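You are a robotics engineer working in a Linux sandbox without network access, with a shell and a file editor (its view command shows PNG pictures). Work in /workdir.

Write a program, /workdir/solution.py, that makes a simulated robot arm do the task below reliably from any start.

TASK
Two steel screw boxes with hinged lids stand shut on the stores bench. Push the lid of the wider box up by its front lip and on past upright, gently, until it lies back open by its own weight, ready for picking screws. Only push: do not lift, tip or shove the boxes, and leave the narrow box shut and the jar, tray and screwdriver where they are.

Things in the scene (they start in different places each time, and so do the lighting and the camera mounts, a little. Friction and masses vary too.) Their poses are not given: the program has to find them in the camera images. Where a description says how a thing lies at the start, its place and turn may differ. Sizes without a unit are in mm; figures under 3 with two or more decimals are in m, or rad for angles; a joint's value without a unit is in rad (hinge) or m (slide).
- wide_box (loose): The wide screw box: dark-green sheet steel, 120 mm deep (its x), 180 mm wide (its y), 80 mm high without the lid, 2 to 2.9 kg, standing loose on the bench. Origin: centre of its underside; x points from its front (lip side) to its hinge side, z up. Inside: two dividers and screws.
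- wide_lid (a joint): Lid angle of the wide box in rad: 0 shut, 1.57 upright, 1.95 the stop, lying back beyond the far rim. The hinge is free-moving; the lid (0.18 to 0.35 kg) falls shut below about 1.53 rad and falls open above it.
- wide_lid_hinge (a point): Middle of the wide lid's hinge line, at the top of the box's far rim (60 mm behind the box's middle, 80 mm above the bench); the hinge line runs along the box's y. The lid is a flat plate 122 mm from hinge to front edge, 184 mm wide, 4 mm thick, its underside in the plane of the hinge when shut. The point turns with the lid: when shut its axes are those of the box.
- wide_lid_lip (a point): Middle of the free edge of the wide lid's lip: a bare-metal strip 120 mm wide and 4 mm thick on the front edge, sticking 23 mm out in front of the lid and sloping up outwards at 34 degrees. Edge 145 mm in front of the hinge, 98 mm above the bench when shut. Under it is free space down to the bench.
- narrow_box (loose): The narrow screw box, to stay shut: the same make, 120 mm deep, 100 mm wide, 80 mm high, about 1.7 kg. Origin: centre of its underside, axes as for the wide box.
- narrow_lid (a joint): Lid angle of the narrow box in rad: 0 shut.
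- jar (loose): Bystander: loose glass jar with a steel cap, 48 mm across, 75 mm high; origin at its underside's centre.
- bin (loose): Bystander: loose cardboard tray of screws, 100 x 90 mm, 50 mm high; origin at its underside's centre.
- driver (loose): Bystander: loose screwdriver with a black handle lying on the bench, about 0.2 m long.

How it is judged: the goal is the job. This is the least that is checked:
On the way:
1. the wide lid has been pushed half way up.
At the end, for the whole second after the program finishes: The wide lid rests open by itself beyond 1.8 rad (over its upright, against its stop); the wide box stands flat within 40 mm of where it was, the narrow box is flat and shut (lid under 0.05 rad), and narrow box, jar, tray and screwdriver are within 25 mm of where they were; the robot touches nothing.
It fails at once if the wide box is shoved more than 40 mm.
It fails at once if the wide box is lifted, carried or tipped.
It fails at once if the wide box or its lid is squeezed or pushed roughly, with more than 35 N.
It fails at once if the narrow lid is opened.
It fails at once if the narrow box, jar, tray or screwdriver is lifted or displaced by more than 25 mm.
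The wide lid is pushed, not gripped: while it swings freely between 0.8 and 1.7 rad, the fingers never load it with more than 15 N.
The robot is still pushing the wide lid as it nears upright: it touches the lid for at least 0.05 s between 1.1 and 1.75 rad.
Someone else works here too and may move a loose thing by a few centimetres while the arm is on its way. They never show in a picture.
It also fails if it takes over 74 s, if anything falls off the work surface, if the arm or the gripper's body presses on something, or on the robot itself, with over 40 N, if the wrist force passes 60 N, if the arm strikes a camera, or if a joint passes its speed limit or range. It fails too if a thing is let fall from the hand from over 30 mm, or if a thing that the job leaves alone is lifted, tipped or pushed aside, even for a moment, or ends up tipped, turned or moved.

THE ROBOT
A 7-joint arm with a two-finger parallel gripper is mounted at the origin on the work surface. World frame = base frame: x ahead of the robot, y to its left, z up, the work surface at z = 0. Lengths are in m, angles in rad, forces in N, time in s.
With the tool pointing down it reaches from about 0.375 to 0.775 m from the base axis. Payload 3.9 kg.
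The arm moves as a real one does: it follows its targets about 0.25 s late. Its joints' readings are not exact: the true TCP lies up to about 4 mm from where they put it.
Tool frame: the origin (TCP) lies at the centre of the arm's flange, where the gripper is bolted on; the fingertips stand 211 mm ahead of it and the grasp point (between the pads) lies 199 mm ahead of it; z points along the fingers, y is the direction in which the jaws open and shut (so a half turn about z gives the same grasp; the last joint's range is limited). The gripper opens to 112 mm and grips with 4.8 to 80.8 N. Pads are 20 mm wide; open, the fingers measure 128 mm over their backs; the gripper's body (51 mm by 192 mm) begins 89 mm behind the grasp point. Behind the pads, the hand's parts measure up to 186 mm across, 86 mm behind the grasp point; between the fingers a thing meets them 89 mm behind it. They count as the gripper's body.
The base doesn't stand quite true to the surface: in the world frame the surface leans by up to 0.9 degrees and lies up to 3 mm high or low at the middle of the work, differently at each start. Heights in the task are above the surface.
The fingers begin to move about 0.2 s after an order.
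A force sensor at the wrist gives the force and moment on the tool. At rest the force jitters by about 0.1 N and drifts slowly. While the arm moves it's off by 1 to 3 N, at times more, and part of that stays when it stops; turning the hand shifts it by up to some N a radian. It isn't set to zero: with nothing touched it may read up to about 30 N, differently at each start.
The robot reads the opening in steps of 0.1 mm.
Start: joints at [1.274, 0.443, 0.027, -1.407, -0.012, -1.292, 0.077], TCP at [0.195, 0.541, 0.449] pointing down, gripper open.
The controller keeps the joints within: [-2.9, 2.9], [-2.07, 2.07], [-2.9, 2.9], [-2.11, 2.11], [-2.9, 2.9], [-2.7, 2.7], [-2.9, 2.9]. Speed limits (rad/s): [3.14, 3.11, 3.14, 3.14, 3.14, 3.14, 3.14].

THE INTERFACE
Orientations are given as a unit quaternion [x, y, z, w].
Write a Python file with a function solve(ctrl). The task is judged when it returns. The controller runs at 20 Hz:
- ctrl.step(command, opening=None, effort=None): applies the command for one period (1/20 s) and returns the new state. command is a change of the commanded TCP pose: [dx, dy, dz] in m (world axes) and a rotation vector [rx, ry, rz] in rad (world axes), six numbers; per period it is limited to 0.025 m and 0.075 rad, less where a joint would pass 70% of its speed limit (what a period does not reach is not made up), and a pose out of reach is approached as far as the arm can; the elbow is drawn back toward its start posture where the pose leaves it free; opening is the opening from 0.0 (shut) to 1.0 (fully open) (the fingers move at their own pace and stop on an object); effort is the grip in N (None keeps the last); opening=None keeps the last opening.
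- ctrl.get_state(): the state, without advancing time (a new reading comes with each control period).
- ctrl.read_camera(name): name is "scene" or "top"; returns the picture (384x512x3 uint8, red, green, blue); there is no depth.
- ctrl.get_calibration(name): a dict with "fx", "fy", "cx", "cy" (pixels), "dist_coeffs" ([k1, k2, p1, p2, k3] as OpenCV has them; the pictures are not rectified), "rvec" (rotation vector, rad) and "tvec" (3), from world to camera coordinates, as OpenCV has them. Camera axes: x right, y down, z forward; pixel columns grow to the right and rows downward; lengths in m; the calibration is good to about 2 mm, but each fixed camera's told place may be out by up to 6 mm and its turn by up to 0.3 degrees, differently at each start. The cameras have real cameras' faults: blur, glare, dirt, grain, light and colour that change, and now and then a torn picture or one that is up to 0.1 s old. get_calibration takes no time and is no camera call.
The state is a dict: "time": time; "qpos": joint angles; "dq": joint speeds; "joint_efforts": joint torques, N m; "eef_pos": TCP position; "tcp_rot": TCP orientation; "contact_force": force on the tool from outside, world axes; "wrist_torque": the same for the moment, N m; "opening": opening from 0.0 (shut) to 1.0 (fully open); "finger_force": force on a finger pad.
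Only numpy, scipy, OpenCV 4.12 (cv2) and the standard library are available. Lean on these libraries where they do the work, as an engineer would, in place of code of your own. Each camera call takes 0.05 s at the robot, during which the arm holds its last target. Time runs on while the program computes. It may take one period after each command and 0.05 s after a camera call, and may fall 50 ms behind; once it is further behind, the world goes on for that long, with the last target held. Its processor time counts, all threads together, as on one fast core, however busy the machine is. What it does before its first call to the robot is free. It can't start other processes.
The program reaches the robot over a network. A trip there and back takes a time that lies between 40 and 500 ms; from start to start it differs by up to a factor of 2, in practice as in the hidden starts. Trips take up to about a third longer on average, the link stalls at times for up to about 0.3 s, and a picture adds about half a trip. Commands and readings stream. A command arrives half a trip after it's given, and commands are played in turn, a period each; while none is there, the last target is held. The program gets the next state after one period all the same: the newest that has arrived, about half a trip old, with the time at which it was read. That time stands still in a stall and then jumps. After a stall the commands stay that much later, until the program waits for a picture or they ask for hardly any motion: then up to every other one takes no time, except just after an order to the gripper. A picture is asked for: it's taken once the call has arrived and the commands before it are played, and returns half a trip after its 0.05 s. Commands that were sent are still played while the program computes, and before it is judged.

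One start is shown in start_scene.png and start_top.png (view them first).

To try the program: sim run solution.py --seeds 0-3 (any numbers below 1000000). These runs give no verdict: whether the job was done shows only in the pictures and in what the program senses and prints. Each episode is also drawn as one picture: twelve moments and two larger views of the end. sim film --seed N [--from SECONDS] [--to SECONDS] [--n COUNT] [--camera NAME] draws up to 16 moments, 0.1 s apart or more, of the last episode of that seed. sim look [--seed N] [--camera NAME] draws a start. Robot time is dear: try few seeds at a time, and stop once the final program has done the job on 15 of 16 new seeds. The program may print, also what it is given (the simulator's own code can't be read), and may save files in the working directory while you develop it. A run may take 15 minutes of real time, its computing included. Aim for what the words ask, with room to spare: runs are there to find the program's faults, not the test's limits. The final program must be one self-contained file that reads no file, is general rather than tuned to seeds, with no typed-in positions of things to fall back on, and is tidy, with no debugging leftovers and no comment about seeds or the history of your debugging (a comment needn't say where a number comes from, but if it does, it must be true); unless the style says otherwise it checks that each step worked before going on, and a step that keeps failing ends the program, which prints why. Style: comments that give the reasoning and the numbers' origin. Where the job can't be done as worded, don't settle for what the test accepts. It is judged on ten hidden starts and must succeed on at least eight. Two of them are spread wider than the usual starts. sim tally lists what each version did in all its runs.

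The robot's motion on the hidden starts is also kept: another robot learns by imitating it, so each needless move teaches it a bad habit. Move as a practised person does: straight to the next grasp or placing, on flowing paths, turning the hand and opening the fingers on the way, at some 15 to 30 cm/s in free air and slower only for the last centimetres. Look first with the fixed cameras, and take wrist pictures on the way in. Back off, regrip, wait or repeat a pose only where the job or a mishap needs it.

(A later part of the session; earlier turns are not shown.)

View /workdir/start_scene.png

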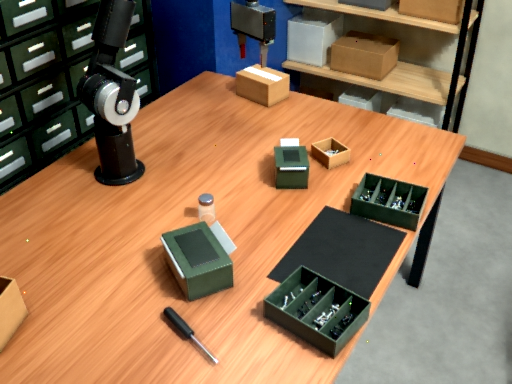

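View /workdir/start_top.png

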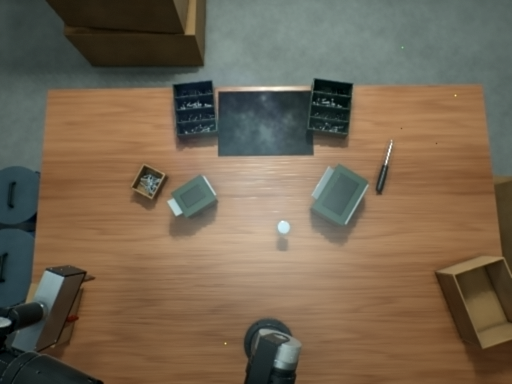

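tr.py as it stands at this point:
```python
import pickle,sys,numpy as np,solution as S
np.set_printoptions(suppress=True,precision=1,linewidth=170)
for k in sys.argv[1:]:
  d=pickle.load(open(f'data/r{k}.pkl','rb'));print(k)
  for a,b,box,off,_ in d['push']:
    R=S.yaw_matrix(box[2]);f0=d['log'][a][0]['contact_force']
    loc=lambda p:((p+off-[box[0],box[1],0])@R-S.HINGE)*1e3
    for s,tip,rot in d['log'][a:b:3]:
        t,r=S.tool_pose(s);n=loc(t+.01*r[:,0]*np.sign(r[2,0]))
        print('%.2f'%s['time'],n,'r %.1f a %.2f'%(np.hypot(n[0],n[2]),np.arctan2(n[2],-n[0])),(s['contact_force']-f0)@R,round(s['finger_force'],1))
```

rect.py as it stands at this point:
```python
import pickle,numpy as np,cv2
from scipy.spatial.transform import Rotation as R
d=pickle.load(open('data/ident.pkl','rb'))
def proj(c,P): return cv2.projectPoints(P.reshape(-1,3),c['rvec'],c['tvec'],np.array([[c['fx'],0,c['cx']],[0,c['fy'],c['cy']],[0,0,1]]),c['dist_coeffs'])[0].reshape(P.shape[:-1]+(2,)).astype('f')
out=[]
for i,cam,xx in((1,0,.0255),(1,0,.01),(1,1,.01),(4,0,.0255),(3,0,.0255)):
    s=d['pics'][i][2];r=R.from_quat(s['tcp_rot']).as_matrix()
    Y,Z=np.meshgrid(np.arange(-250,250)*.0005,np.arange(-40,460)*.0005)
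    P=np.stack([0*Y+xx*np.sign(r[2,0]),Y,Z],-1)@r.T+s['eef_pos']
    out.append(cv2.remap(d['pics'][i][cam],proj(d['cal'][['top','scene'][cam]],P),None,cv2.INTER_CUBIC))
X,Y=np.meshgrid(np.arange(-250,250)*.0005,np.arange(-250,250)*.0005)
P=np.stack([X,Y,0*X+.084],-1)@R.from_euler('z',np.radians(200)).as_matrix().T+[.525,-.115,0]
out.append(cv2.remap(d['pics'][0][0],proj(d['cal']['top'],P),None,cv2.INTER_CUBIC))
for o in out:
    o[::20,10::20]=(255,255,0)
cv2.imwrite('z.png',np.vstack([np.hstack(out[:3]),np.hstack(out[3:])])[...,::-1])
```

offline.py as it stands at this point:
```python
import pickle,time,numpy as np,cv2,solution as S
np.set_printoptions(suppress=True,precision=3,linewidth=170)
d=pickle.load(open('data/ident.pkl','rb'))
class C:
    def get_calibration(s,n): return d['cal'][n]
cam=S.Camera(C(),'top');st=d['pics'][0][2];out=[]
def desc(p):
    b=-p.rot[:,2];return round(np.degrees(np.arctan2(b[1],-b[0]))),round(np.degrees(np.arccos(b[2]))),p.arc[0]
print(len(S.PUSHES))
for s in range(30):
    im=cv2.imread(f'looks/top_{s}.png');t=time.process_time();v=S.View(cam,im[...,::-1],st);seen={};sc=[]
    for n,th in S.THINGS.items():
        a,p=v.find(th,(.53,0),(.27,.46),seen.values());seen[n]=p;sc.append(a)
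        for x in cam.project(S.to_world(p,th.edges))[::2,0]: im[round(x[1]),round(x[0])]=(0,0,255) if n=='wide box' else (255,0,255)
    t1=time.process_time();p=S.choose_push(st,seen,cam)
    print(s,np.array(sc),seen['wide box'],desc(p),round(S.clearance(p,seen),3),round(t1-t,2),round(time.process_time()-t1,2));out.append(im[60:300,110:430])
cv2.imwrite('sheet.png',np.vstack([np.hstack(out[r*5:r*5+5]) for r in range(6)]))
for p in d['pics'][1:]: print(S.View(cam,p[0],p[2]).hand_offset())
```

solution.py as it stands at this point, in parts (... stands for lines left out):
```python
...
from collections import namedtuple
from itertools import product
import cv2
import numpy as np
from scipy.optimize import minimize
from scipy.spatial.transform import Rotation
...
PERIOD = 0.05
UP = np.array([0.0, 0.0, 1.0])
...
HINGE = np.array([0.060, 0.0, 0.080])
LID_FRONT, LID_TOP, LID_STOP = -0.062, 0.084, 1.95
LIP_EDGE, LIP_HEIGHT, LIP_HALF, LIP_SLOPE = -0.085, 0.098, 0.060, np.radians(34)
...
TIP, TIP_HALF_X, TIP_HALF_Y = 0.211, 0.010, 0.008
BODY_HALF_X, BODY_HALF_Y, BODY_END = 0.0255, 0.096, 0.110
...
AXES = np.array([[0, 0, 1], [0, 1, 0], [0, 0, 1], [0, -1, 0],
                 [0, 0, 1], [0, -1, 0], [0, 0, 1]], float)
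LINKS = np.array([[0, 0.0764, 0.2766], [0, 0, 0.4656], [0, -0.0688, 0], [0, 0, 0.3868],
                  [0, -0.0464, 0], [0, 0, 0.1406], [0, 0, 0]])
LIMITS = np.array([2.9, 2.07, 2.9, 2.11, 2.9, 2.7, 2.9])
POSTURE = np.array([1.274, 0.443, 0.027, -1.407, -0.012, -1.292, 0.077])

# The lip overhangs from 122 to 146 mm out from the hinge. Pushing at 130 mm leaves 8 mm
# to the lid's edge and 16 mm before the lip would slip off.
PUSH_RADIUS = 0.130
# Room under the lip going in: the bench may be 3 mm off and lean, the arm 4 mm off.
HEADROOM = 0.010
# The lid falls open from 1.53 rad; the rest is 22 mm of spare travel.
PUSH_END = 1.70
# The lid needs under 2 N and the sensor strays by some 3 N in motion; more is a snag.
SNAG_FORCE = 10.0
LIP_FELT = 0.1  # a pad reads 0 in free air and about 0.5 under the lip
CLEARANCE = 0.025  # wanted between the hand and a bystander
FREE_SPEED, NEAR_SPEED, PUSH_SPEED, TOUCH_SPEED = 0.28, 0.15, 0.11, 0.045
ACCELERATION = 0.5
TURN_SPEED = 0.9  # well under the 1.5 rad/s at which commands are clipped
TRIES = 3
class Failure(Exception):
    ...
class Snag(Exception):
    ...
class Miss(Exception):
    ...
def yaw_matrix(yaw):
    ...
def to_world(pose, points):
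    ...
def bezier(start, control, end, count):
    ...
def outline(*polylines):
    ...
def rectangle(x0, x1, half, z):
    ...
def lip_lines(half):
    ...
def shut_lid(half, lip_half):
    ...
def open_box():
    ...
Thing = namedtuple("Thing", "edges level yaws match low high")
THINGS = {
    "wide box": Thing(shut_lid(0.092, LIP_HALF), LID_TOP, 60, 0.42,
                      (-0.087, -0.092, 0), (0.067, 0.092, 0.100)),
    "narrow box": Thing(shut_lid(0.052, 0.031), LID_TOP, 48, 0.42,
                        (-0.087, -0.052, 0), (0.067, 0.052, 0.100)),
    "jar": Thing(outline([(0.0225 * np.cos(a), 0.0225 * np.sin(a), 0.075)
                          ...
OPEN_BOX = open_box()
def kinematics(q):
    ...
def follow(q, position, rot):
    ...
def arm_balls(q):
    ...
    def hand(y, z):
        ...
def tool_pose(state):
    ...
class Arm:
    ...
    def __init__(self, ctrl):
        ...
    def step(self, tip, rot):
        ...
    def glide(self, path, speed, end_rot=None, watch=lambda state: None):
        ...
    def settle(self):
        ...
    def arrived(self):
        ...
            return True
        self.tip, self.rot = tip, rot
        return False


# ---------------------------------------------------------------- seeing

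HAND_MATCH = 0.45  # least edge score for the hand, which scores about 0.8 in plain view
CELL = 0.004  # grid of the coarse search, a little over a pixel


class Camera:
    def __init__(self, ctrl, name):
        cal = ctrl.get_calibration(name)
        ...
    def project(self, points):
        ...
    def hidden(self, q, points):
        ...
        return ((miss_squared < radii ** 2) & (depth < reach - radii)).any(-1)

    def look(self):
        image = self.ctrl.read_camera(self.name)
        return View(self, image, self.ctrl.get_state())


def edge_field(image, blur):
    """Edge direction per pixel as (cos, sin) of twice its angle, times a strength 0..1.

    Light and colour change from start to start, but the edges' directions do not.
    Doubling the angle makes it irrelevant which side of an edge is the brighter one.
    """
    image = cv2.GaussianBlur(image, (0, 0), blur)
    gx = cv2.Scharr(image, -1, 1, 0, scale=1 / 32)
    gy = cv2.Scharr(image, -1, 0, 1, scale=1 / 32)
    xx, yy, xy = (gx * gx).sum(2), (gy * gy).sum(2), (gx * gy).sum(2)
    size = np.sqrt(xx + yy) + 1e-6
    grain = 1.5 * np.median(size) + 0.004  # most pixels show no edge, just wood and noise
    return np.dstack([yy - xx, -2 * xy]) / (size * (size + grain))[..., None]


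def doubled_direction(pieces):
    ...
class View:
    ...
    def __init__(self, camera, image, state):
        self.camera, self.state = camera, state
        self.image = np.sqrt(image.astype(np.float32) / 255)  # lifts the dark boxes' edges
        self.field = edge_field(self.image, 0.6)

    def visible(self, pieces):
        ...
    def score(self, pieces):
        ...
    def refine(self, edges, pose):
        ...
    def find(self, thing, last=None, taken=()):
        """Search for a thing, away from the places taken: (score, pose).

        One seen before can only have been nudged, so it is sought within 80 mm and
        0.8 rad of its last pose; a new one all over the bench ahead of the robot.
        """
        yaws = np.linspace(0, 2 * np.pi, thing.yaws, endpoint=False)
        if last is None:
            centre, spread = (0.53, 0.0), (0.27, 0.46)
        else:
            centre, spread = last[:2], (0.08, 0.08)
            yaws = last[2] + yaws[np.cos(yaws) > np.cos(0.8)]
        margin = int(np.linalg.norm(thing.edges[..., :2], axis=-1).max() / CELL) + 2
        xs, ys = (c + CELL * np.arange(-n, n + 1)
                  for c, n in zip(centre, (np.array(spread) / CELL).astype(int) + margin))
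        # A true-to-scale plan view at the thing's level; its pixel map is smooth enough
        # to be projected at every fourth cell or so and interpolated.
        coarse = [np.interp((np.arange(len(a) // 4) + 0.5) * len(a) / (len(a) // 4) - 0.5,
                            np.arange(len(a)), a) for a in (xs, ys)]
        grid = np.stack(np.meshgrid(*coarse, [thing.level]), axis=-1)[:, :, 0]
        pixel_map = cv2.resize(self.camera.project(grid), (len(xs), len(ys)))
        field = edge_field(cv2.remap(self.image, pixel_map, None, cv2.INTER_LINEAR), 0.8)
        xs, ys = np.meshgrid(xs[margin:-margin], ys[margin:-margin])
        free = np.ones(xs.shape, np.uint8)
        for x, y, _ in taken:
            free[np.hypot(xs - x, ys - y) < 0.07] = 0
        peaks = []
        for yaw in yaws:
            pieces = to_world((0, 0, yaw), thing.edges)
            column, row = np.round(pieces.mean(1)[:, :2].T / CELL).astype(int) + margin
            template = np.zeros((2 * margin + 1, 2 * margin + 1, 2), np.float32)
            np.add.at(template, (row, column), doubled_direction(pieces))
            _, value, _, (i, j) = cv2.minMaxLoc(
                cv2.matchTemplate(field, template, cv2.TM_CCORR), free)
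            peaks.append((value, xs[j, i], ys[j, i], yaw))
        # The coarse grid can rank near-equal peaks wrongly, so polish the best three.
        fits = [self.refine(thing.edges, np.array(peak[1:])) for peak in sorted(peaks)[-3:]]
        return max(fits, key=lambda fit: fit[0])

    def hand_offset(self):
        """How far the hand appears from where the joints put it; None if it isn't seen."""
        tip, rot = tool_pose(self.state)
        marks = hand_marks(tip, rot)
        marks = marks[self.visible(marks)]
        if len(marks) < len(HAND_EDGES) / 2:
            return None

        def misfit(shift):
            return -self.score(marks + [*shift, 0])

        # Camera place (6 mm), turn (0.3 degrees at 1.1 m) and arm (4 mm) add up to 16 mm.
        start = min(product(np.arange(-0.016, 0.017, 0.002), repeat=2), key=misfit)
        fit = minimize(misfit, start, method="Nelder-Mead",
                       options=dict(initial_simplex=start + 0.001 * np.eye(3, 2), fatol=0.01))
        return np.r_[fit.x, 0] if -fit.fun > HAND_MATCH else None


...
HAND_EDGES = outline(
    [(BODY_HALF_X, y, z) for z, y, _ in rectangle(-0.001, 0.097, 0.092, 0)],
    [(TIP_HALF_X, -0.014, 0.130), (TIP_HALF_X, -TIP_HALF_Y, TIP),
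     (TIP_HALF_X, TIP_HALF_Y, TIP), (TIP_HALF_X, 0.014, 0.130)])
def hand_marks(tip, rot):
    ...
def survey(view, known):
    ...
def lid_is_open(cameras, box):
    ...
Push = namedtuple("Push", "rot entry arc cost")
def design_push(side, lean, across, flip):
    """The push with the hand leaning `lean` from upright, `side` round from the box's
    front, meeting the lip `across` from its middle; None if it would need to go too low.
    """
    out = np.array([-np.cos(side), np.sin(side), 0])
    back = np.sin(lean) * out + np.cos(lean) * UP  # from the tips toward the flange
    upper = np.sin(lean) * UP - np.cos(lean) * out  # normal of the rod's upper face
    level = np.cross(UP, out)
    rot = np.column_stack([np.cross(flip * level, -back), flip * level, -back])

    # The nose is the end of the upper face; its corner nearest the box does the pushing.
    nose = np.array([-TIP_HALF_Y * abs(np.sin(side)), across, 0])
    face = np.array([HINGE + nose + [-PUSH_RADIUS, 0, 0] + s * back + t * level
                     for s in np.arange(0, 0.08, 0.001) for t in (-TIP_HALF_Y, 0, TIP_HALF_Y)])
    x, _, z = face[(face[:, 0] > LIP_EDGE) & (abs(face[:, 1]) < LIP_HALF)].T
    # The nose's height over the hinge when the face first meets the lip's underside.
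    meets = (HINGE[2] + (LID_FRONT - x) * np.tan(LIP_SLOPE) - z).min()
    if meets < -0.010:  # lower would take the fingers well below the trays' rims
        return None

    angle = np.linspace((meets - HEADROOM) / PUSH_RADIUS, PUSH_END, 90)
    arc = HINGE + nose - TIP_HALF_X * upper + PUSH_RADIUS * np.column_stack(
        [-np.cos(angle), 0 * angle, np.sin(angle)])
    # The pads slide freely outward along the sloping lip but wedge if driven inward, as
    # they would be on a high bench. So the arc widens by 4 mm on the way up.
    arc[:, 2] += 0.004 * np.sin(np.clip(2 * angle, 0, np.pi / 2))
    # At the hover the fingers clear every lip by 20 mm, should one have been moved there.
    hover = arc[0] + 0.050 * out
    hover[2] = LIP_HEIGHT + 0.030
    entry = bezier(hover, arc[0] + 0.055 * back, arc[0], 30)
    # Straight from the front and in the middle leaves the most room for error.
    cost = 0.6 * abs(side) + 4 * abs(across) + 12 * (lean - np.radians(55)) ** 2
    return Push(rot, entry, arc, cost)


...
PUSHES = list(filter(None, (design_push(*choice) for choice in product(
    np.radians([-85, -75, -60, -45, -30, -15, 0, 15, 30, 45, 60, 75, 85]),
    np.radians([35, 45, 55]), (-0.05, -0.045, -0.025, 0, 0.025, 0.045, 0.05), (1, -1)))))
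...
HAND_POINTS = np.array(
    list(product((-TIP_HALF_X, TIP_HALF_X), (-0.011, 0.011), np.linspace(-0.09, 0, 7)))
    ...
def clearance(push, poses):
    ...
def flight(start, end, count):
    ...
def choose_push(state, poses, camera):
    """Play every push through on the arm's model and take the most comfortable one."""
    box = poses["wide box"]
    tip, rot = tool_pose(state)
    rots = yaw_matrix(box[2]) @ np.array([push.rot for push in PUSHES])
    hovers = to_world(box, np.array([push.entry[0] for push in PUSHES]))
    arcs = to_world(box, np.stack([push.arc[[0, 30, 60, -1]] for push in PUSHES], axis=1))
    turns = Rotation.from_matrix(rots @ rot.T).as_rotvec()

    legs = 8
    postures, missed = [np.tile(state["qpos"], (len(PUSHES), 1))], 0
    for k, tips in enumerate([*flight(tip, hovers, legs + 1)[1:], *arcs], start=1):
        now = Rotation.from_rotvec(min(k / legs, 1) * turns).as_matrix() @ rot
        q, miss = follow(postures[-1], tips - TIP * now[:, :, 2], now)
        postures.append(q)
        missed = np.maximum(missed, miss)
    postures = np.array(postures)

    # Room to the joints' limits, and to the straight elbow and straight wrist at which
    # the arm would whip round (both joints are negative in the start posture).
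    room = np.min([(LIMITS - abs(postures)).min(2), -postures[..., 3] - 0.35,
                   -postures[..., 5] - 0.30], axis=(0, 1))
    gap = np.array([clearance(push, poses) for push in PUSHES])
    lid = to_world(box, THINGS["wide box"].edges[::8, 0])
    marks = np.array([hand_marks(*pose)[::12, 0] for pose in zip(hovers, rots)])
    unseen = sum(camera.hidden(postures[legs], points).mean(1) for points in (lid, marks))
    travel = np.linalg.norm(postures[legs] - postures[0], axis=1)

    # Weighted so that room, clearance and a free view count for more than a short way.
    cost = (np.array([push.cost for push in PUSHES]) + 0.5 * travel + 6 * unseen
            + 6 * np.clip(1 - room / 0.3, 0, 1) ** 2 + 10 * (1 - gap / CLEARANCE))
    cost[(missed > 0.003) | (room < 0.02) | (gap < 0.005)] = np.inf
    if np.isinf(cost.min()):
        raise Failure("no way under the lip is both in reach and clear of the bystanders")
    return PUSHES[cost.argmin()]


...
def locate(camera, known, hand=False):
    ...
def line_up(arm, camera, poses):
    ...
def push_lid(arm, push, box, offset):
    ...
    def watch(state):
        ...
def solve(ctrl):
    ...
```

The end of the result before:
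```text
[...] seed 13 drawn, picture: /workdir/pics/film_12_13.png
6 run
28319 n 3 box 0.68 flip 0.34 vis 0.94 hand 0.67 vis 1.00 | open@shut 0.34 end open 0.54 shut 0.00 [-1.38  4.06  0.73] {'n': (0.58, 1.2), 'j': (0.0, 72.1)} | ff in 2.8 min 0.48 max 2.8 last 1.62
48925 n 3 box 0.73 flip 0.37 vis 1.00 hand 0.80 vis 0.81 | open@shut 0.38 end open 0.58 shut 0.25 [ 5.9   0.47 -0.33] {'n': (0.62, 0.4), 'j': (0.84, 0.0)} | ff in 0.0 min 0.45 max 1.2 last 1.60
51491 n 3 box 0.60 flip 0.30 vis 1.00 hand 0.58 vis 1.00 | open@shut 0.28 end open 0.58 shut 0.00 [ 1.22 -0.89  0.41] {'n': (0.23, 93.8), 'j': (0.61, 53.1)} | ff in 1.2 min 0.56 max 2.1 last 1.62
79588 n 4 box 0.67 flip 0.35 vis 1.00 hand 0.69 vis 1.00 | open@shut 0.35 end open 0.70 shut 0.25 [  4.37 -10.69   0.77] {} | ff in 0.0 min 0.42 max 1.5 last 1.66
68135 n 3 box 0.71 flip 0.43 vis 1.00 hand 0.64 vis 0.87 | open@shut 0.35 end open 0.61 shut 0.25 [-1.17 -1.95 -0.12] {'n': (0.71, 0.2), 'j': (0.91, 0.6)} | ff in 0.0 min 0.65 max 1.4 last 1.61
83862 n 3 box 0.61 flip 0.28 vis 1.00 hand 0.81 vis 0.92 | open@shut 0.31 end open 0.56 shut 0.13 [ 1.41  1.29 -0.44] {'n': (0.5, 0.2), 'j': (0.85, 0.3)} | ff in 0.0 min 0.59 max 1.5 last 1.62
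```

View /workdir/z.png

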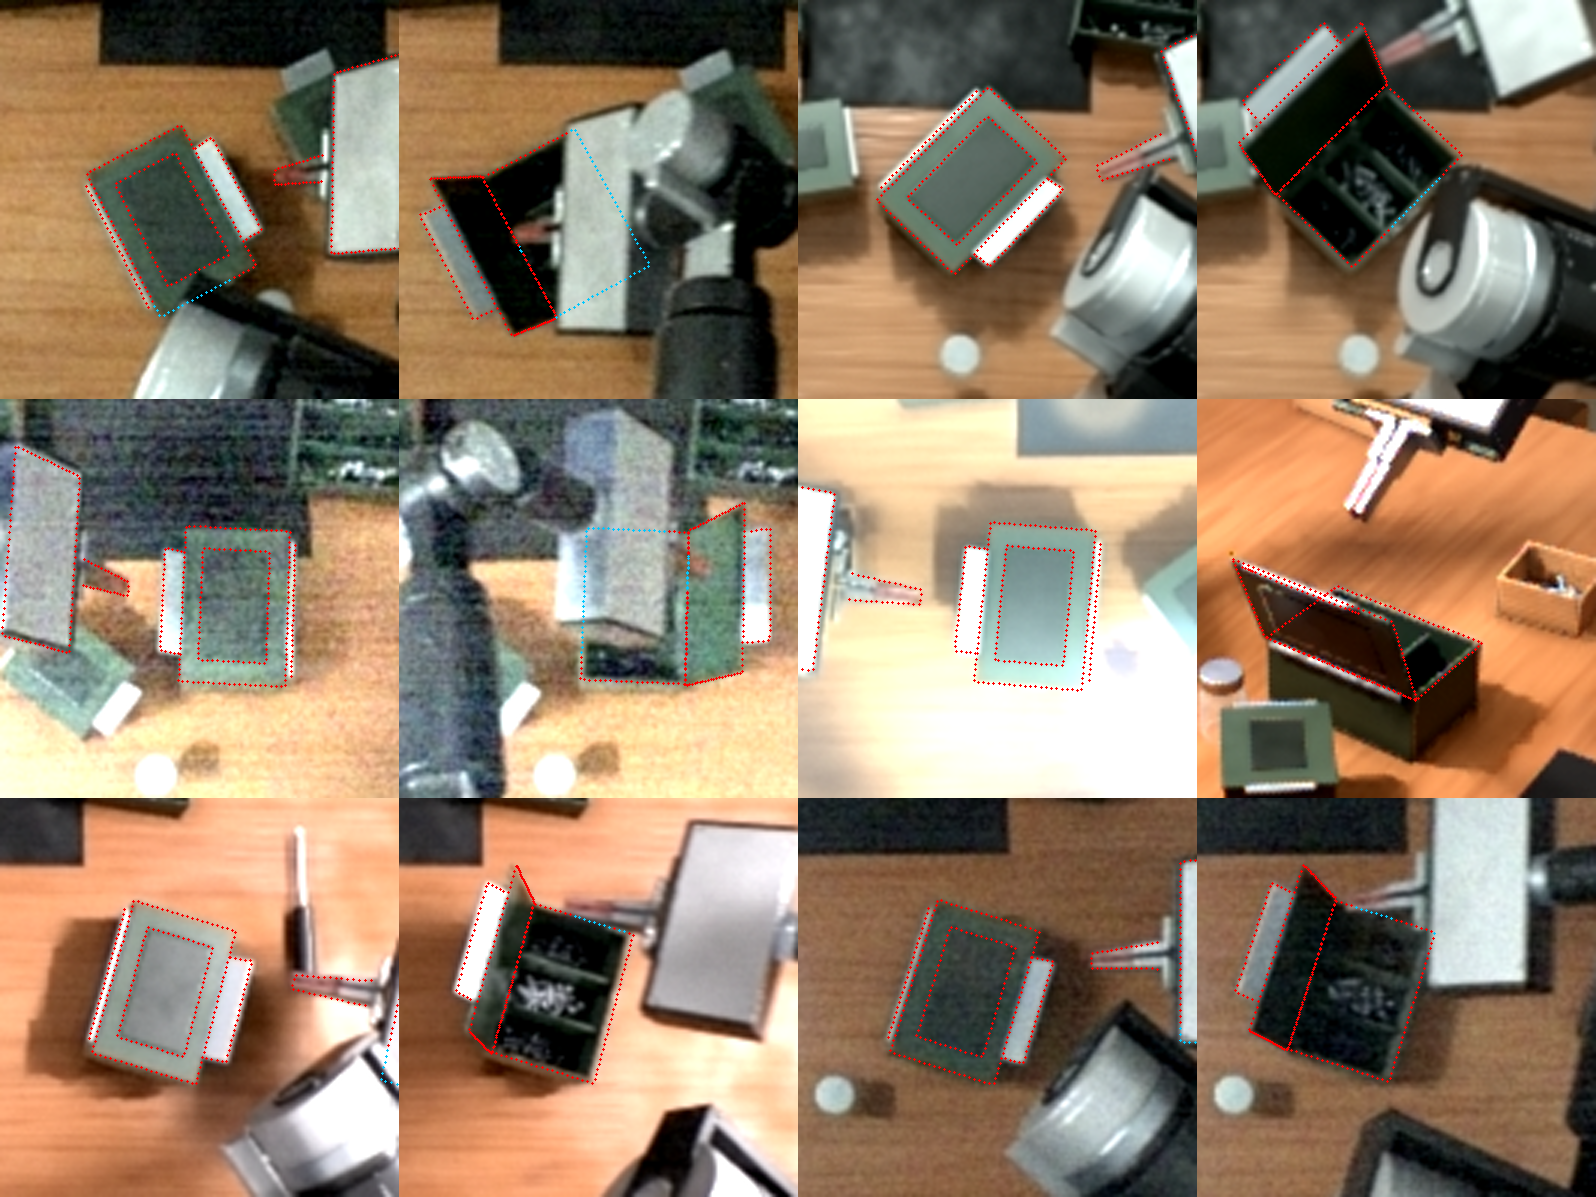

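```bash
cd /workdir; sed -i 's/\[a:b:3\]/[a+14:a+56:2]/' tr.py; python3 tr.py 28319 51491 79588 68135; python3 - <<'E'
import pickle,cv2,numpy as np,solution as S
out=[]
for k in(48925,58230,51491):
    d=pickle.load(open(f'data/r{k}.pkl','rb'))
    class C:
        def get_calibration(s,n): return d['cal'][n]
    cam=S.Camera(C(),'top');box=d['push'][0][2]
    g=np.arange(-200,200)*.0006;P=S.to_world(box,np.stack(np.meshgrid(g,g,[.08]),-1)[:,:,0])
    r=[cv2.remap(v[1],cam.project(P+[0,0,z]),None,cv2.INTER_CUBIC) for v,z in zip([d['views'][i] for i in(1,2,1)],(0.004,0,.018))]
    r=[(255*(o/255)**.6).astype('u1') for o in r]
    for o in r: o[::6,[58,100,300]]=(255,0,0);o[[50,350],::6]=(255,0,0)
    out.append(np.hstack(r))
cv2.imwrite('z.png',np.vstack(out)[...,::-1])
E
```

View /workdir/z.png

```text
28319
5.84 [-179.4   16.8   49.4] r 186.0 a 0.27 [0.  0.3 1.1] 0.0
5.94 [-173.7   17.4   42.8] r 178.9 a 0.24 [-0.2  0.7 -0.1] 0.0
6.03 [-169.1   18.    36.5] r 173.0 a 0.21 [0.6 0.1 0.8] 0.0
6.14 [-163.2   16.6   28.2] r 165.6 a 0.17 [ 0.5  0.4 -0.1] 0.0
6.24 [-159.3   14.8   21.7] r 160.7 a 0.14 [-0.3  0.8  0.1] 0.0
6.31 [-156.4   13.4   17.5] r 157.4 a 0.11 [ 0.5 -0.1 -0.2] 0.0
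6.42 [-151.3   10.6   10.8] r 151.7 a 0.07 [ 0.1  0.  -0.2] 0.0
6.53 [-147.3    8.4    5.3] r 147.4 a 0.04 [-0.7 -0.8 -0. ] 0.0
6.64 [-144.     6.5    0.5] r 144.0 a 0.00 [ 0.3  0.8 -0.4] 0.0
6.74 [-141.4    5.    -3.5] r 141.4 a -0.02 [-0.2 -0.8 -0.2] 0.0
6.80 [-140.     4.1   -5.8] r 140.1 a -0.04 [-0.2 -1.   0. ] 0.1
6.94 [-136.6    2.1  -11. ] r 137.1 a -0.08 [-0.8 -0.1  0.8] 0.4
7.04 [-134.5    0.9  -14.3] r 135.3 a -0.11 [-1.7  0.6  0.4] 0.9
7.14 [-133.3   -0.3  -15.2] r 134.2 a -0.11 [-7.3  4.   1.3] 2.8
7.20 [-132.6   -0.9  -15.1] r 133.5 a -0.11 [-6.2  3.   0.4] 2.7
7.33 [-131.8   -1.7  -14.2] r 132.5 a -0.11 [-3.7  3.  -1.6] 2.0
7.44 [-131.3   -1.5  -10.5] r 131.7 a -0.08 [-4.7  2.  -0.7] 2.1
7.53 [-130.7   -1.1   -6.5] r 130.8 a -0.05 [-4.2 -1.5 -0.5] 2.1
7.64 [-129.6   -0.4    1.4] r 129.6 a 0.01 [-1.  -1.4 -0.9] 0.7
7.72 [-129.7    0.3    7.5] r 129.9 a 0.06 [-0.5  0.5 -2.3] 0.5
7.84 [-130.7    0.2   16.8] r 131.7 a 0.13 [-1.1  1.6 -2.1] 0.5
51491
5.45 [-171.2    2.    41. ] r 176.1 a 0.23 [-0.8  0.7 -0.4] 0.0
5.55 [-164.5    1.1   33.3] r 167.8 a 0.20 [-0.4  0.6  0.5] 0.0
5.64 [-159.3    0.7   26.8] r 161.6 a 0.17 [ 0.2 -0.1 -0.2] 0.0
5.76 [-153.8    0.4   19.3] r 155.0 a 0.12 [0.2 0.4 0.1] 0.0
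5.85 [-150.     0.3   14. ] r 150.7 a 0.09 [-1.  -0.1 -0.9] 0.0
5.95 [-146.4    0.2    8.8] r 146.7 a 0.06 [-0.5 -0.2  0.1] 0.0
6.05 [-143.2    0.2    4.3] r 143.3 a 0.03 [-0.6  0.7 -0.2] 0.0
6.14 [-140.6    0.2    0.5] r 140.6 a 0.00 [-0.3  0.6 -0.3] 0.0
6.25 [-137.7    0.2   -3.6] r 137.7 a -0.03 [-0.6  0.1 -0.3] 0.1
6.35 [-135.     0.2   -7.4] r 135.2 a -0.05 [-0.5 -0.4 -0.3] 0.1
6.45 [-132.5    0.1  -10.9] r 132.9 a -0.08 [-0.7 -0.1 -0.4] 0.2
6.55 [-131.3    0.1  -12.2] r 131.9 a -0.09 [-3.8 -0.1  1. ] 1.2
6.65 [-131.3    0.1  -12.2] r 131.9 a -0.09 [-4.1 -0.4  0.7] 1.2
6.76 [-131.2   -0.1  -11.5] r 131.7 a -0.09 [-4.1  1.8 -2.2] 1.9
6.83 [-130.9   -0.3   -8.9] r 131.2 a -0.07 [-5.   4.9 -1.4] 2.1
6.95 [-129.7   -0.8   -2.1] r 129.7 a -0.02 [-2.8  3.1 -1.1] 1.5
7.06 [-128.5   -1.3    4.5] r 128.6 a 0.04 [-1.1  1.8 -1.7] 0.8
7.15 [-127.4   -1.3   11.3] r 127.9 a 0.09 [ 0.4  0.2 -2.2] 0.6
7.26 [-126.7   -0.5   20. ] r 128.3 a 0.16 [-0.3 -0.8 -2.5] 0.6
7.35 [-126.2   -0.1   28. ] r 129.2 a 0.22 [-0.2  0.1 -1.6] 0.6
7.45 [-124.4    0.1   37.7] r 130.0 a 0.29 [-0.5 -0.2 -1. ] 0.6
79588
4.59 [-177.2   -2.4   41. ] r 181.9 a 0.23 [-0.5 -0.6  0.3] 0.0
4.70 [-171.7   -1.8   32.2] r 174.7 a 0.19 [-0.  -0.7 -0.6] 0.0
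4.80 [-165.5   -0.9   25.6] r 167.5 a 0.15 [-0.4 -0.4  0.2] 0.0
4.88 [-160.6   -0.3   20.9] r 161.9 a 0.13 [0.1 0.2 0.3] 0.0
5.00 [-154.5    0.    15.2] r 155.3 a 0.10 [1.5 0.  0.1] 0.0
5.10 [-150.     0.1   11.1] r 150.4 a 0.07 [ 0.1 -1.1  0.6] 0.0
5.18 [-146.6    0.1    8.1] r 146.8 a 0.05 [-0.4 -0.5  0.4] 0.0
5.30 [-142.2    0.1    4.2] r 142.3 a 0.03 [ 0.3 -0.4  0.2] 0.0
5.40 [-138.5    0.     1.1] r 138.5 a 0.01 [-0.  -0.1  0.6] 0.0
5.49 [-135.1   -0.    -1.6] r 135.1 a -0.01 [ 0.1  0.1 -0.4] 0.0
5.60 [-131.7   -0.3   -3.4] r 131.7 a -0.03 [ 0.5 -0.5  0.1] 0.0
5.70 [-129.8   -0.6   -2.8] r 129.8 a -0.02 [ 1.  -0.6 -0.6] 0.0
5.78 [-129.6   -0.4   -0.7] r 129.6 a -0.01 [ 0.6 -1.3 -1.3] 0.5
5.89 [-129.8    1.     4.2] r 129.8 a 0.03 [ 0.  -0.9 -1. ] 0.6
6.00 [-129.2    1.3   10.1] r 129.6 a 0.08 [-2.2 -1.8 -1.4] 1.1
6.10 [-128.3    1.3   15.7] r 129.3 a 0.12 [-3.6 -2.8 -0.2] 1.5
6.19 [-127.4    1.2   21.4] r 129.2 a 0.17 [-1.8 -0.7 -0.5] 0.9
6.29 [-126.     0.9   28.5] r 129.1 a 0.22 [ 0.1  0.3 -1.7] 0.5
6.40 [-124.2    0.4   37.2] r 129.7 a 0.29 [-0.   0.1 -1.6] 0.5
6.47 [-122.6   -0.1   43.7] r 130.2 a 0.34 [-0.8 -1.1 -2. ] 0.5
6.60 [-118.6   -0.7   55.5] r 131.0 a 0.44 [-1.1 -0.5 -1.3] 0.5
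68135
6.91 [-179.4  -42.2   46.9] r 185.4 a 0.26 [0.7 0.2 0.7] 0.0
7.01 [-175.2  -43.4   40.1] r 179.7 a 0.23 [ 0.4 -0.2  0.1] 0.0
7.11 [-170.4  -44.2   33. ] r 173.6 a 0.19 [ 0.2 -0.2 -0. ] 0.0
7.21 [-164.9  -44.5   25.6] r 166.9 a 0.15 [-0.8  0.7  0.5] 0.0
7.27 [-161.5  -44.5   21.4] r 163.0 a 0.13 [-0.8  1.  -0.1] 0.0
7.40 [-154.1  -44.3   12.6] r 154.6 a 0.08 [-0.3 -0.7  0.1] 0.0
7.50 [-149.9  -44.2    8.5] r 150.2 a 0.06 [-0.1 -0.4 -0.1] 0.0
7.61 [-146.2  -44.6    6.3] r 146.4 a 0.04 [-0.3 -0.4  0.7] 0.0
7.70 [-143.1  -44.8    4.5] r 143.2 a 0.03 [-0.2 -0.6  0.2] 0.0
7.81 [-139.4  -45.     2. ] r 139.4 a 0.01 [ 0.3  0.  -0.1] 0.0
7.91 [-135.8  -45.    -0.5] r 135.8 a -0.00 [-0.3 -0.2 -0.2] 0.0
8.01 [-132.6  -44.9   -2. ] r 132.6 a -0.01 [-0.2 -0.4 -0.7] 0.0
8.11 [-131.   -44.9   -0.6] r 131.0 a -0.00 [-0.2  0.2 -0.5] 0.0
8.17 [-130.6  -44.9    1.2] r 130.6 a 0.01 [ 0.1 -0.1 -0.8] 0.0
8.30 [-130.3  -45.1    6.3] r 130.4 a 0.05 [-0.2 -0.2 -2.1] 0.6
8.41 [-130.1  -45.2   10.4] r 130.5 a 0.08 [-0.1  0.8 -1.9] 0.8
8.48 [-130.   -45.4   13.5] r 130.7 a 0.10 [ 0.   1.7 -2.5] 0.9
8.61 [-129.4  -45.9   20.1] r 130.9 a 0.15 [-1.8  1.7 -2.9] 1.1
8.68 [-128.6  -45.8   25.2] r 131.0 a 0.19 [-2.1  1.8 -2.5] 1.2
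8.81 [-126.3  -45.7   35.2] r 131.1 a 0.27 [-2.7  0.5 -1.4] 1.4
8.91 [-123.5  -45.5   44.5] r 131.2 a 0.35 [-3.1  0.  -1.1] 1.3
```

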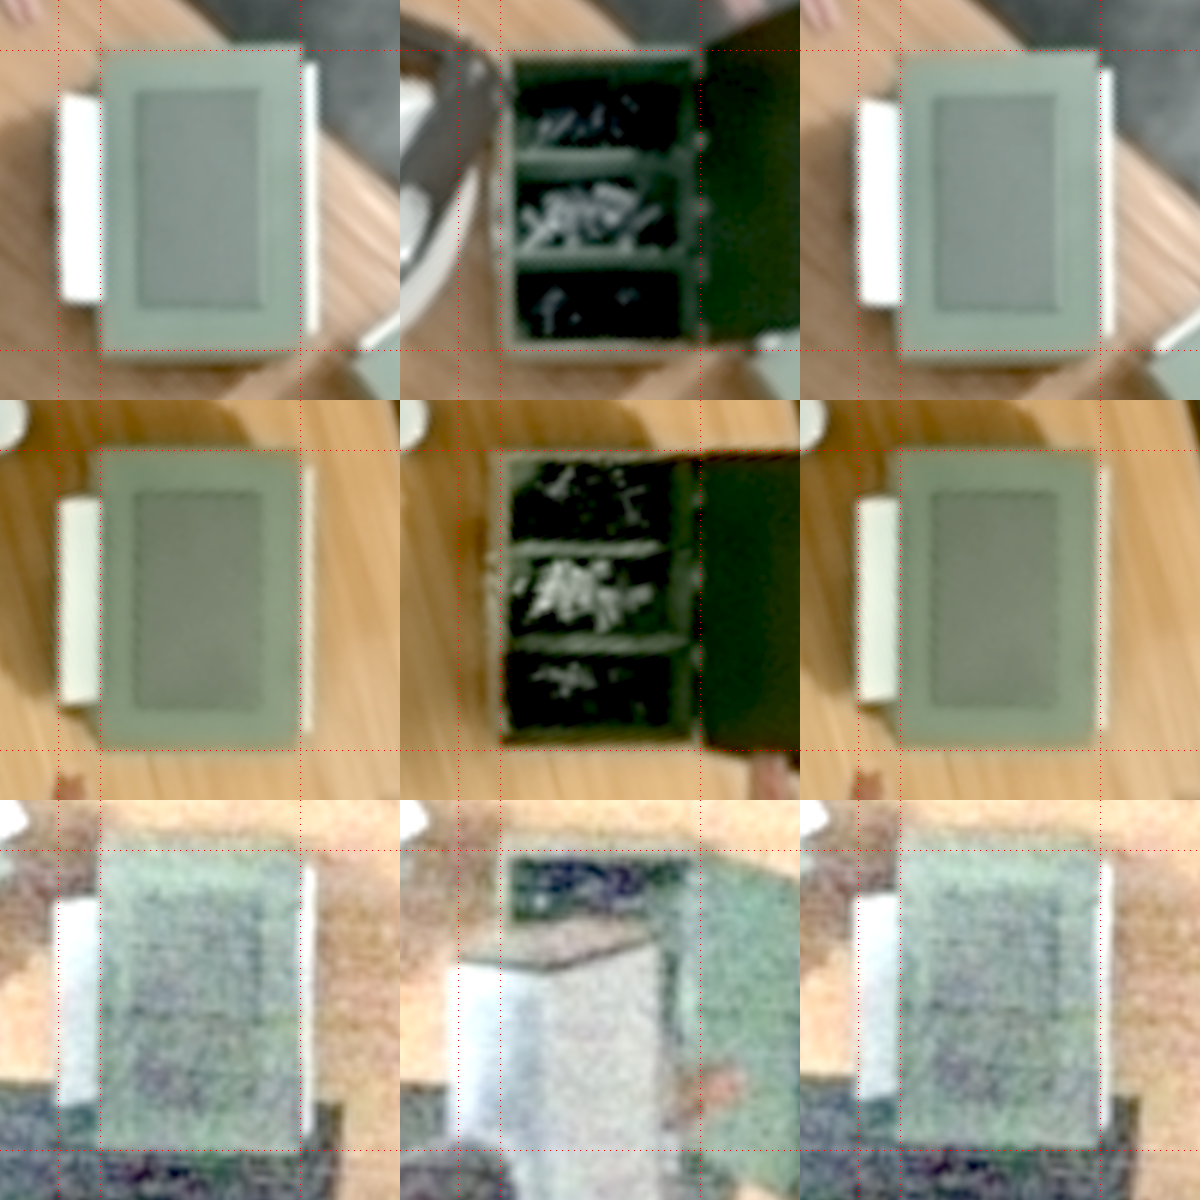

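```bash
cd /workdir; for s in $(seq 30 71); do f=$(sim look --seed $s --camera top | awk '{print $2}'); mv $f looks/top_$s.png; done
python3 - <<'E'
s=open('solution.py').read()
def rep(a,b):
    global s
    assert s.count(a)==1,a
    s=s.replace(a,b)
rep("(meets - HEADROOM) / PUSH_RADIUS","(meets - HEADROOM / np.sin(lean)) / PUSH_RADIUS")
rep("# Room under the lip going in: the bench may be 3 mm off and lean, the arm 4 mm off.","# Gap between fingers and lip going in: the bench may lean and be 3 mm off, the arm 4 mm.")
rep('''Pushing at 130 mm leaves 8 mm
# to the lid's edge and 16 mm before the lip would slip off.
PUSH_RADIUS = 0.130''','''Pushing at 131 mm leaves 9 mm
# to the lid's edge and 15 mm before the lip would slip off.
PUSH_RADIUS = 0.131''')
rep("12 * (lean - np.radians(55)) ** 2","70 * (np.radians(55) - lean) ** 3")
rep("# Straight from the front and in the middle leaves the most room for error.","# Straight from the front and in the middle leaves the most room for error, and the\n    # steeper the rod stands, the more it pushes the box instead of lifting the lip.")
rep("10 * (1 - gap / CLEARANCE))","20 * (1 - gap / CLEARANCE) ** 2)")
rep('''        field = edge_field(cv2.remap(self.image, pixel_map, None, cv2.INTER_LINEAR), 0.8)
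        xs, ys = np.meshgrid(xs[margin:-margin], ys[margin:-margin])
        free = np.ones(xs.shape, np.uint8)
''','''        plan = cv2.remap(self.image, pixel_map, None, cv2.INTER_LINEAR)
        field = edge_field(plan, 0.8)
        inner = slice(margin, -margin)
        xs, ys = np.meshgrid(xs[inner], ys[inner])
        # Lids and cap are plain in the middle; trays of screws, with as many edges, are not.
        clutter = cv2.blur(np.linalg.norm(field, axis=2), (7, 7))[inner, inner]
        free = (clutter < 0.55).astype(np.uint8)
        if thing.yaws == 1:  # the cap's shadow is just as round, but darker than the bench
            blue = plan[..., 2]
            free &= (cv2.blur(blue, (7, 7)) > cv2.blur(blue, (17, 17)))[inner, inner]
''')
open('solution.py','w').write(s)
E
cat > off2.py <<'E'
import pickle,glob,numpy as np,cv2,sys
np.set_printoptions(suppress=True,precision=2,linewidth=200)
src=open('solution.py').read().replace("        peaks = []\n","        peaks = []; self.cl=(xs,ys,clutter)\n")
exec(src)
d=pickle.load(open('data/ident.pkl','rb'))
class C:
    def __init__(s,c):s.c=c
    def get_calibration(s,n): return s.c[n]
st=d['pics'][0][2];L=[(d['cal'],cv2.imread(f'looks/top_{s}.png')[...,::-1]) for s in range(72)]
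for f in sorted(glob.glob('data/r*.pkl')):
    e=pickle.load(open(f,'rb'));L.append((e['cal'],e['views'][0][1]))
out=[];A=[]
for s,(cal,im) in enumerate(L):
    cam=Camera(C(cal),'top');v=View(cam,im,st);seen={};sc=[];im=im[...,::-1].copy()
    for n,th in THINGS.items():
        a,p=v.find(th,None,seen.values());seen[n]=p;xs,ys,c=v.cl;sc+=[a,c.flat[np.hypot(xs-p[0],ys-p[1]).argmin()],v.find(th,None,seen.values())[0]]
        for x in cam.project(to_world(p,th.edges))[::2,0]: im[round(x[1]),round(x[0])]=(0,0,255) if n=='wide box' else (255,0,255)
    A.append(sc+list(seen['wide box'][:2])+list(seen['narrow box'][:2]));o=im[85:255,140:400].copy();cv2.putText(o,str(s),(3,165),0,.5,(255,0,0),2);out.append(o)
    if min(sc[0]-sc[2],sc[3]-sc[5],sc[6]-sc[8])<.12: print(s,np.array(sc))
A=np.array(A);print(A.min(0),A.max(0),sep='\n');out=out[30:72]+out[-6:]
cv2.imwrite('sheet.png',np.vstack([np.hstack(out[r*6:r*6+6]) for r in range(8)]))
E
python3 off2.py
```

View /workdir/sheet.png

```text
65 [0.46 0.26 0.36 0.44 0.4  0.33 0.77 0.39 0.33]
78 [0.64 0.15 0.3  0.41 0.17 0.35 0.65 0.11 0.51]
[ 0.46  0.04  0.28  0.41  0.07  0.25  0.65  0.11  0.29  0.42 -0.28  0.42 -0.27]
[0.78 0.36 0.51 0.76 0.4  0.44 0.92 0.53 0.55 0.66 0.3  0.68 0.32]
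```

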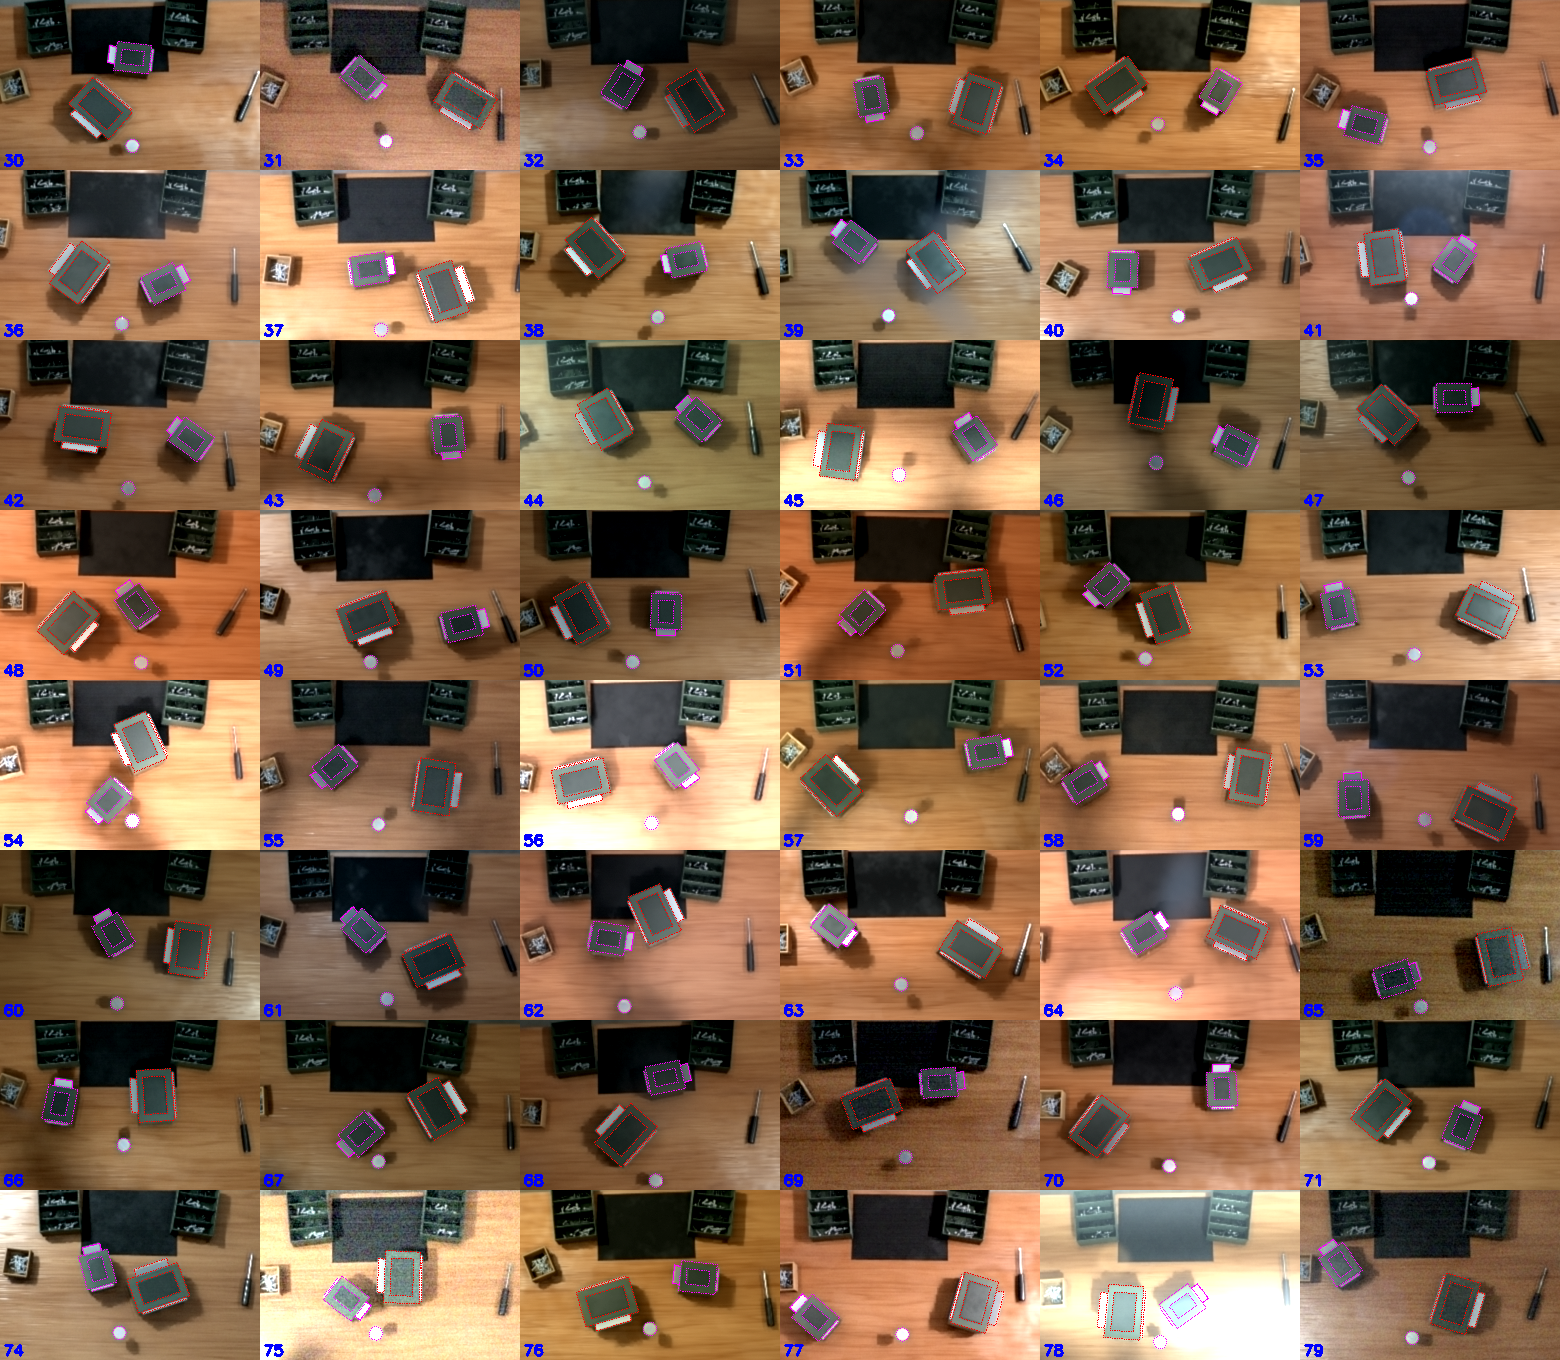

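```bash
cd /workdir; python3 - <<'E'
s=open('solution.py').read()
def rep(a,b):
    global s
    assert s.count(a)==1,a
    s=s.replace(a,b)
rep('''        self.image = np.sqrt(image.astype(np.float32) / 255)  # lifts the dark boxes' edges
        self.field = edge_field(self.image, 0.6)''','''        # The root lifts the dark boxes' edges; the offset keeps it from lifting the grain.
        self.image = np.sqrt(image.astype(np.float32) / 255 + 0.04)
        self.field = edge_field(self.image)''')
rep("def edge_field(image, blur):","def edge_field(image):")
rep("(0, 0), blur)","(0, 0), 0.8)")
rep("edge_field(plan, 0.8)","edge_field(plan)")
i=s.index("        # Lids and cap are plain");j=s.index("        for x, y, _ in taken")
s=s[:i]+'''        free = np.ones(xs.shape, np.uint8)
        if thing.yaws == 1:  # the cap's shadow is just as round, but darker than the bench
            blue = plan[..., 2]
            free &= (cv2.blur(blue, (7, 7)) > cv2.blur(blue, (17, 17)))[inner, inner]
        elif last is None:  # a lid is plain in the middle; a tray of screws is all edges
            free &= cv2.blur(np.linalg.norm(field, axis=2), (7, 7))[inner, inner] < 0.55
'''+s[j:]
rep("60, 0.42,","60, 0.38,");rep("48, 0.42,","48, 0.38,")
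rep("HAND_MATCH = 0.45  # least edge score for the hand, which scores about 0.8 in plain view","HAND_MATCH = 0.38  # least edge score for the hand, about half of what it usually gets")
rep("len(HAND_EDGES) / 2","len(HAND_EDGES) / 3")
open('solution.py','w').write(s)
E
sed -i 's/(xs,ys,clutter)/(xs,ys,cv2.blur(np.linalg.norm(field, axis=2), (7, 7))[inner, inner])/' off2.py; python3 off2.py
cat > fault.txt <<'E'
_loc=locate; _n=[0]
def locate(camera,known,hand=False):
    poses,off=_loc(camera,known,hand)
    if not known:
        _n[0]=0; poses['wide box']=poses['wide box']+[*(yaw_matrix(poses['wide box'][2])@[.035,.015,0])[:2],.15]
    if hand:
        _n[0]+=1; x=yaw_matrix(poses['wide box'][2])[:,0]
        if _n[0]==2: off=off+.024*x
        if _n[0]==3: off=off-.014*x
    return poses,off
E
cat solution.py wrap.txt fault.txt > fault.py; sim run fault.py --seeds 65 | tee o.txt; python3 margins.py $(awk '/ id /{print $2}' o.txt)
```

```text
65 [0.5  0.27 0.39 0.45 0.37 0.32 0.8  0.41 0.39]
78 [0.63 0.15 0.31 0.4  0.17 0.35 0.62 0.11 0.51]
[ 0.5   0.04  0.3   0.4   0.07  0.24  0.62  0.11  0.38  0.42 -0.28  0.42 -0.27]
[0.77 0.36 0.49 0.74 0.37 0.46 0.92 0.55 0.59 0.66 0.3  0.68 0.32]
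seed 65: ran (24.29 s, 1.96 s of it while the program computed)
  peaks (forces smoothed over 0.04 s; joint_speed as a share of its limit): {'wrist_N': 7.94, 'joint_speed': 0.28}
  printed:
    t 0.9 {'wide box': [0.499, -0.226, 1.934], 'narrow box': [0.439, 0.095, 1.911], 'jar': [0.349, 0.006, -0.001]} 30 55 [-0.08  -0.047  0.064]
    t 6.0 {'wide box': [0.521, -0.256, 8.075], 'narrow box': [0.439, 0.095, 1.896], 'jar': [0.349, 0.006, -0.048]} 30 55 [-0.08  -0.022  0.064]
    push t 7.7 [ 0.521  -0.2567  8.0683] off [-5.8 21.8  0. ] q [-1.01  1.13  0.26 -0.7   0.57 -1.84  1.05]
    The fingers missed the lip.
    The wide lid is still shut.
    t 11.3 {'wide box': [0.521, -0.256, 8.069], 'narrow box': [0.441, 0.095, 1.907], 'jar': [0.348, 0.006, -0.071]} 30 55 [-0.08  -0.022  0.064]
    push t 13.2 [ 0.5213 -0.2567 14.3487] off [  2.2 -14.6   0. ] q [-1.11  1.11  0.5  -0.78  0.4  -1.78  1.12]
    The fingers met more than the lid's weight; backing out.
    The wide lid is still shut.
    t 16.0 {'wide box': [0.521, -0.256, 14.356], 'narrow box': [0.44, 0.094, 1.904], 'jar': [0.348, 0.006, -0.056]} 30 55 [-0.08  -0.022  0.064]
    push t 17.1 [ 0.5212 -0.256  14.3564] off [-1.8 -1.5  0. ] q [-1.12  1.11  0.54 -0.78  0.37 -1.78  1.13]
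    The wide lid lies open.
    id 86306
seed 65 drawn, picture: /workdir/pics/film_13_65.png
1 run
86306 n 8 box 0.61 flip 0.36 vis 1.00 hand 0.61 vis 1.00 | open@shut 0.31 end open 0.61 shut 0.21 [-1.38  2.49 -0.79] {'n': (0.57, 1.2), 'j': (0.86, 1.1)} | ff in 0.0 min 0.66 max 1.6 last 1.62
```

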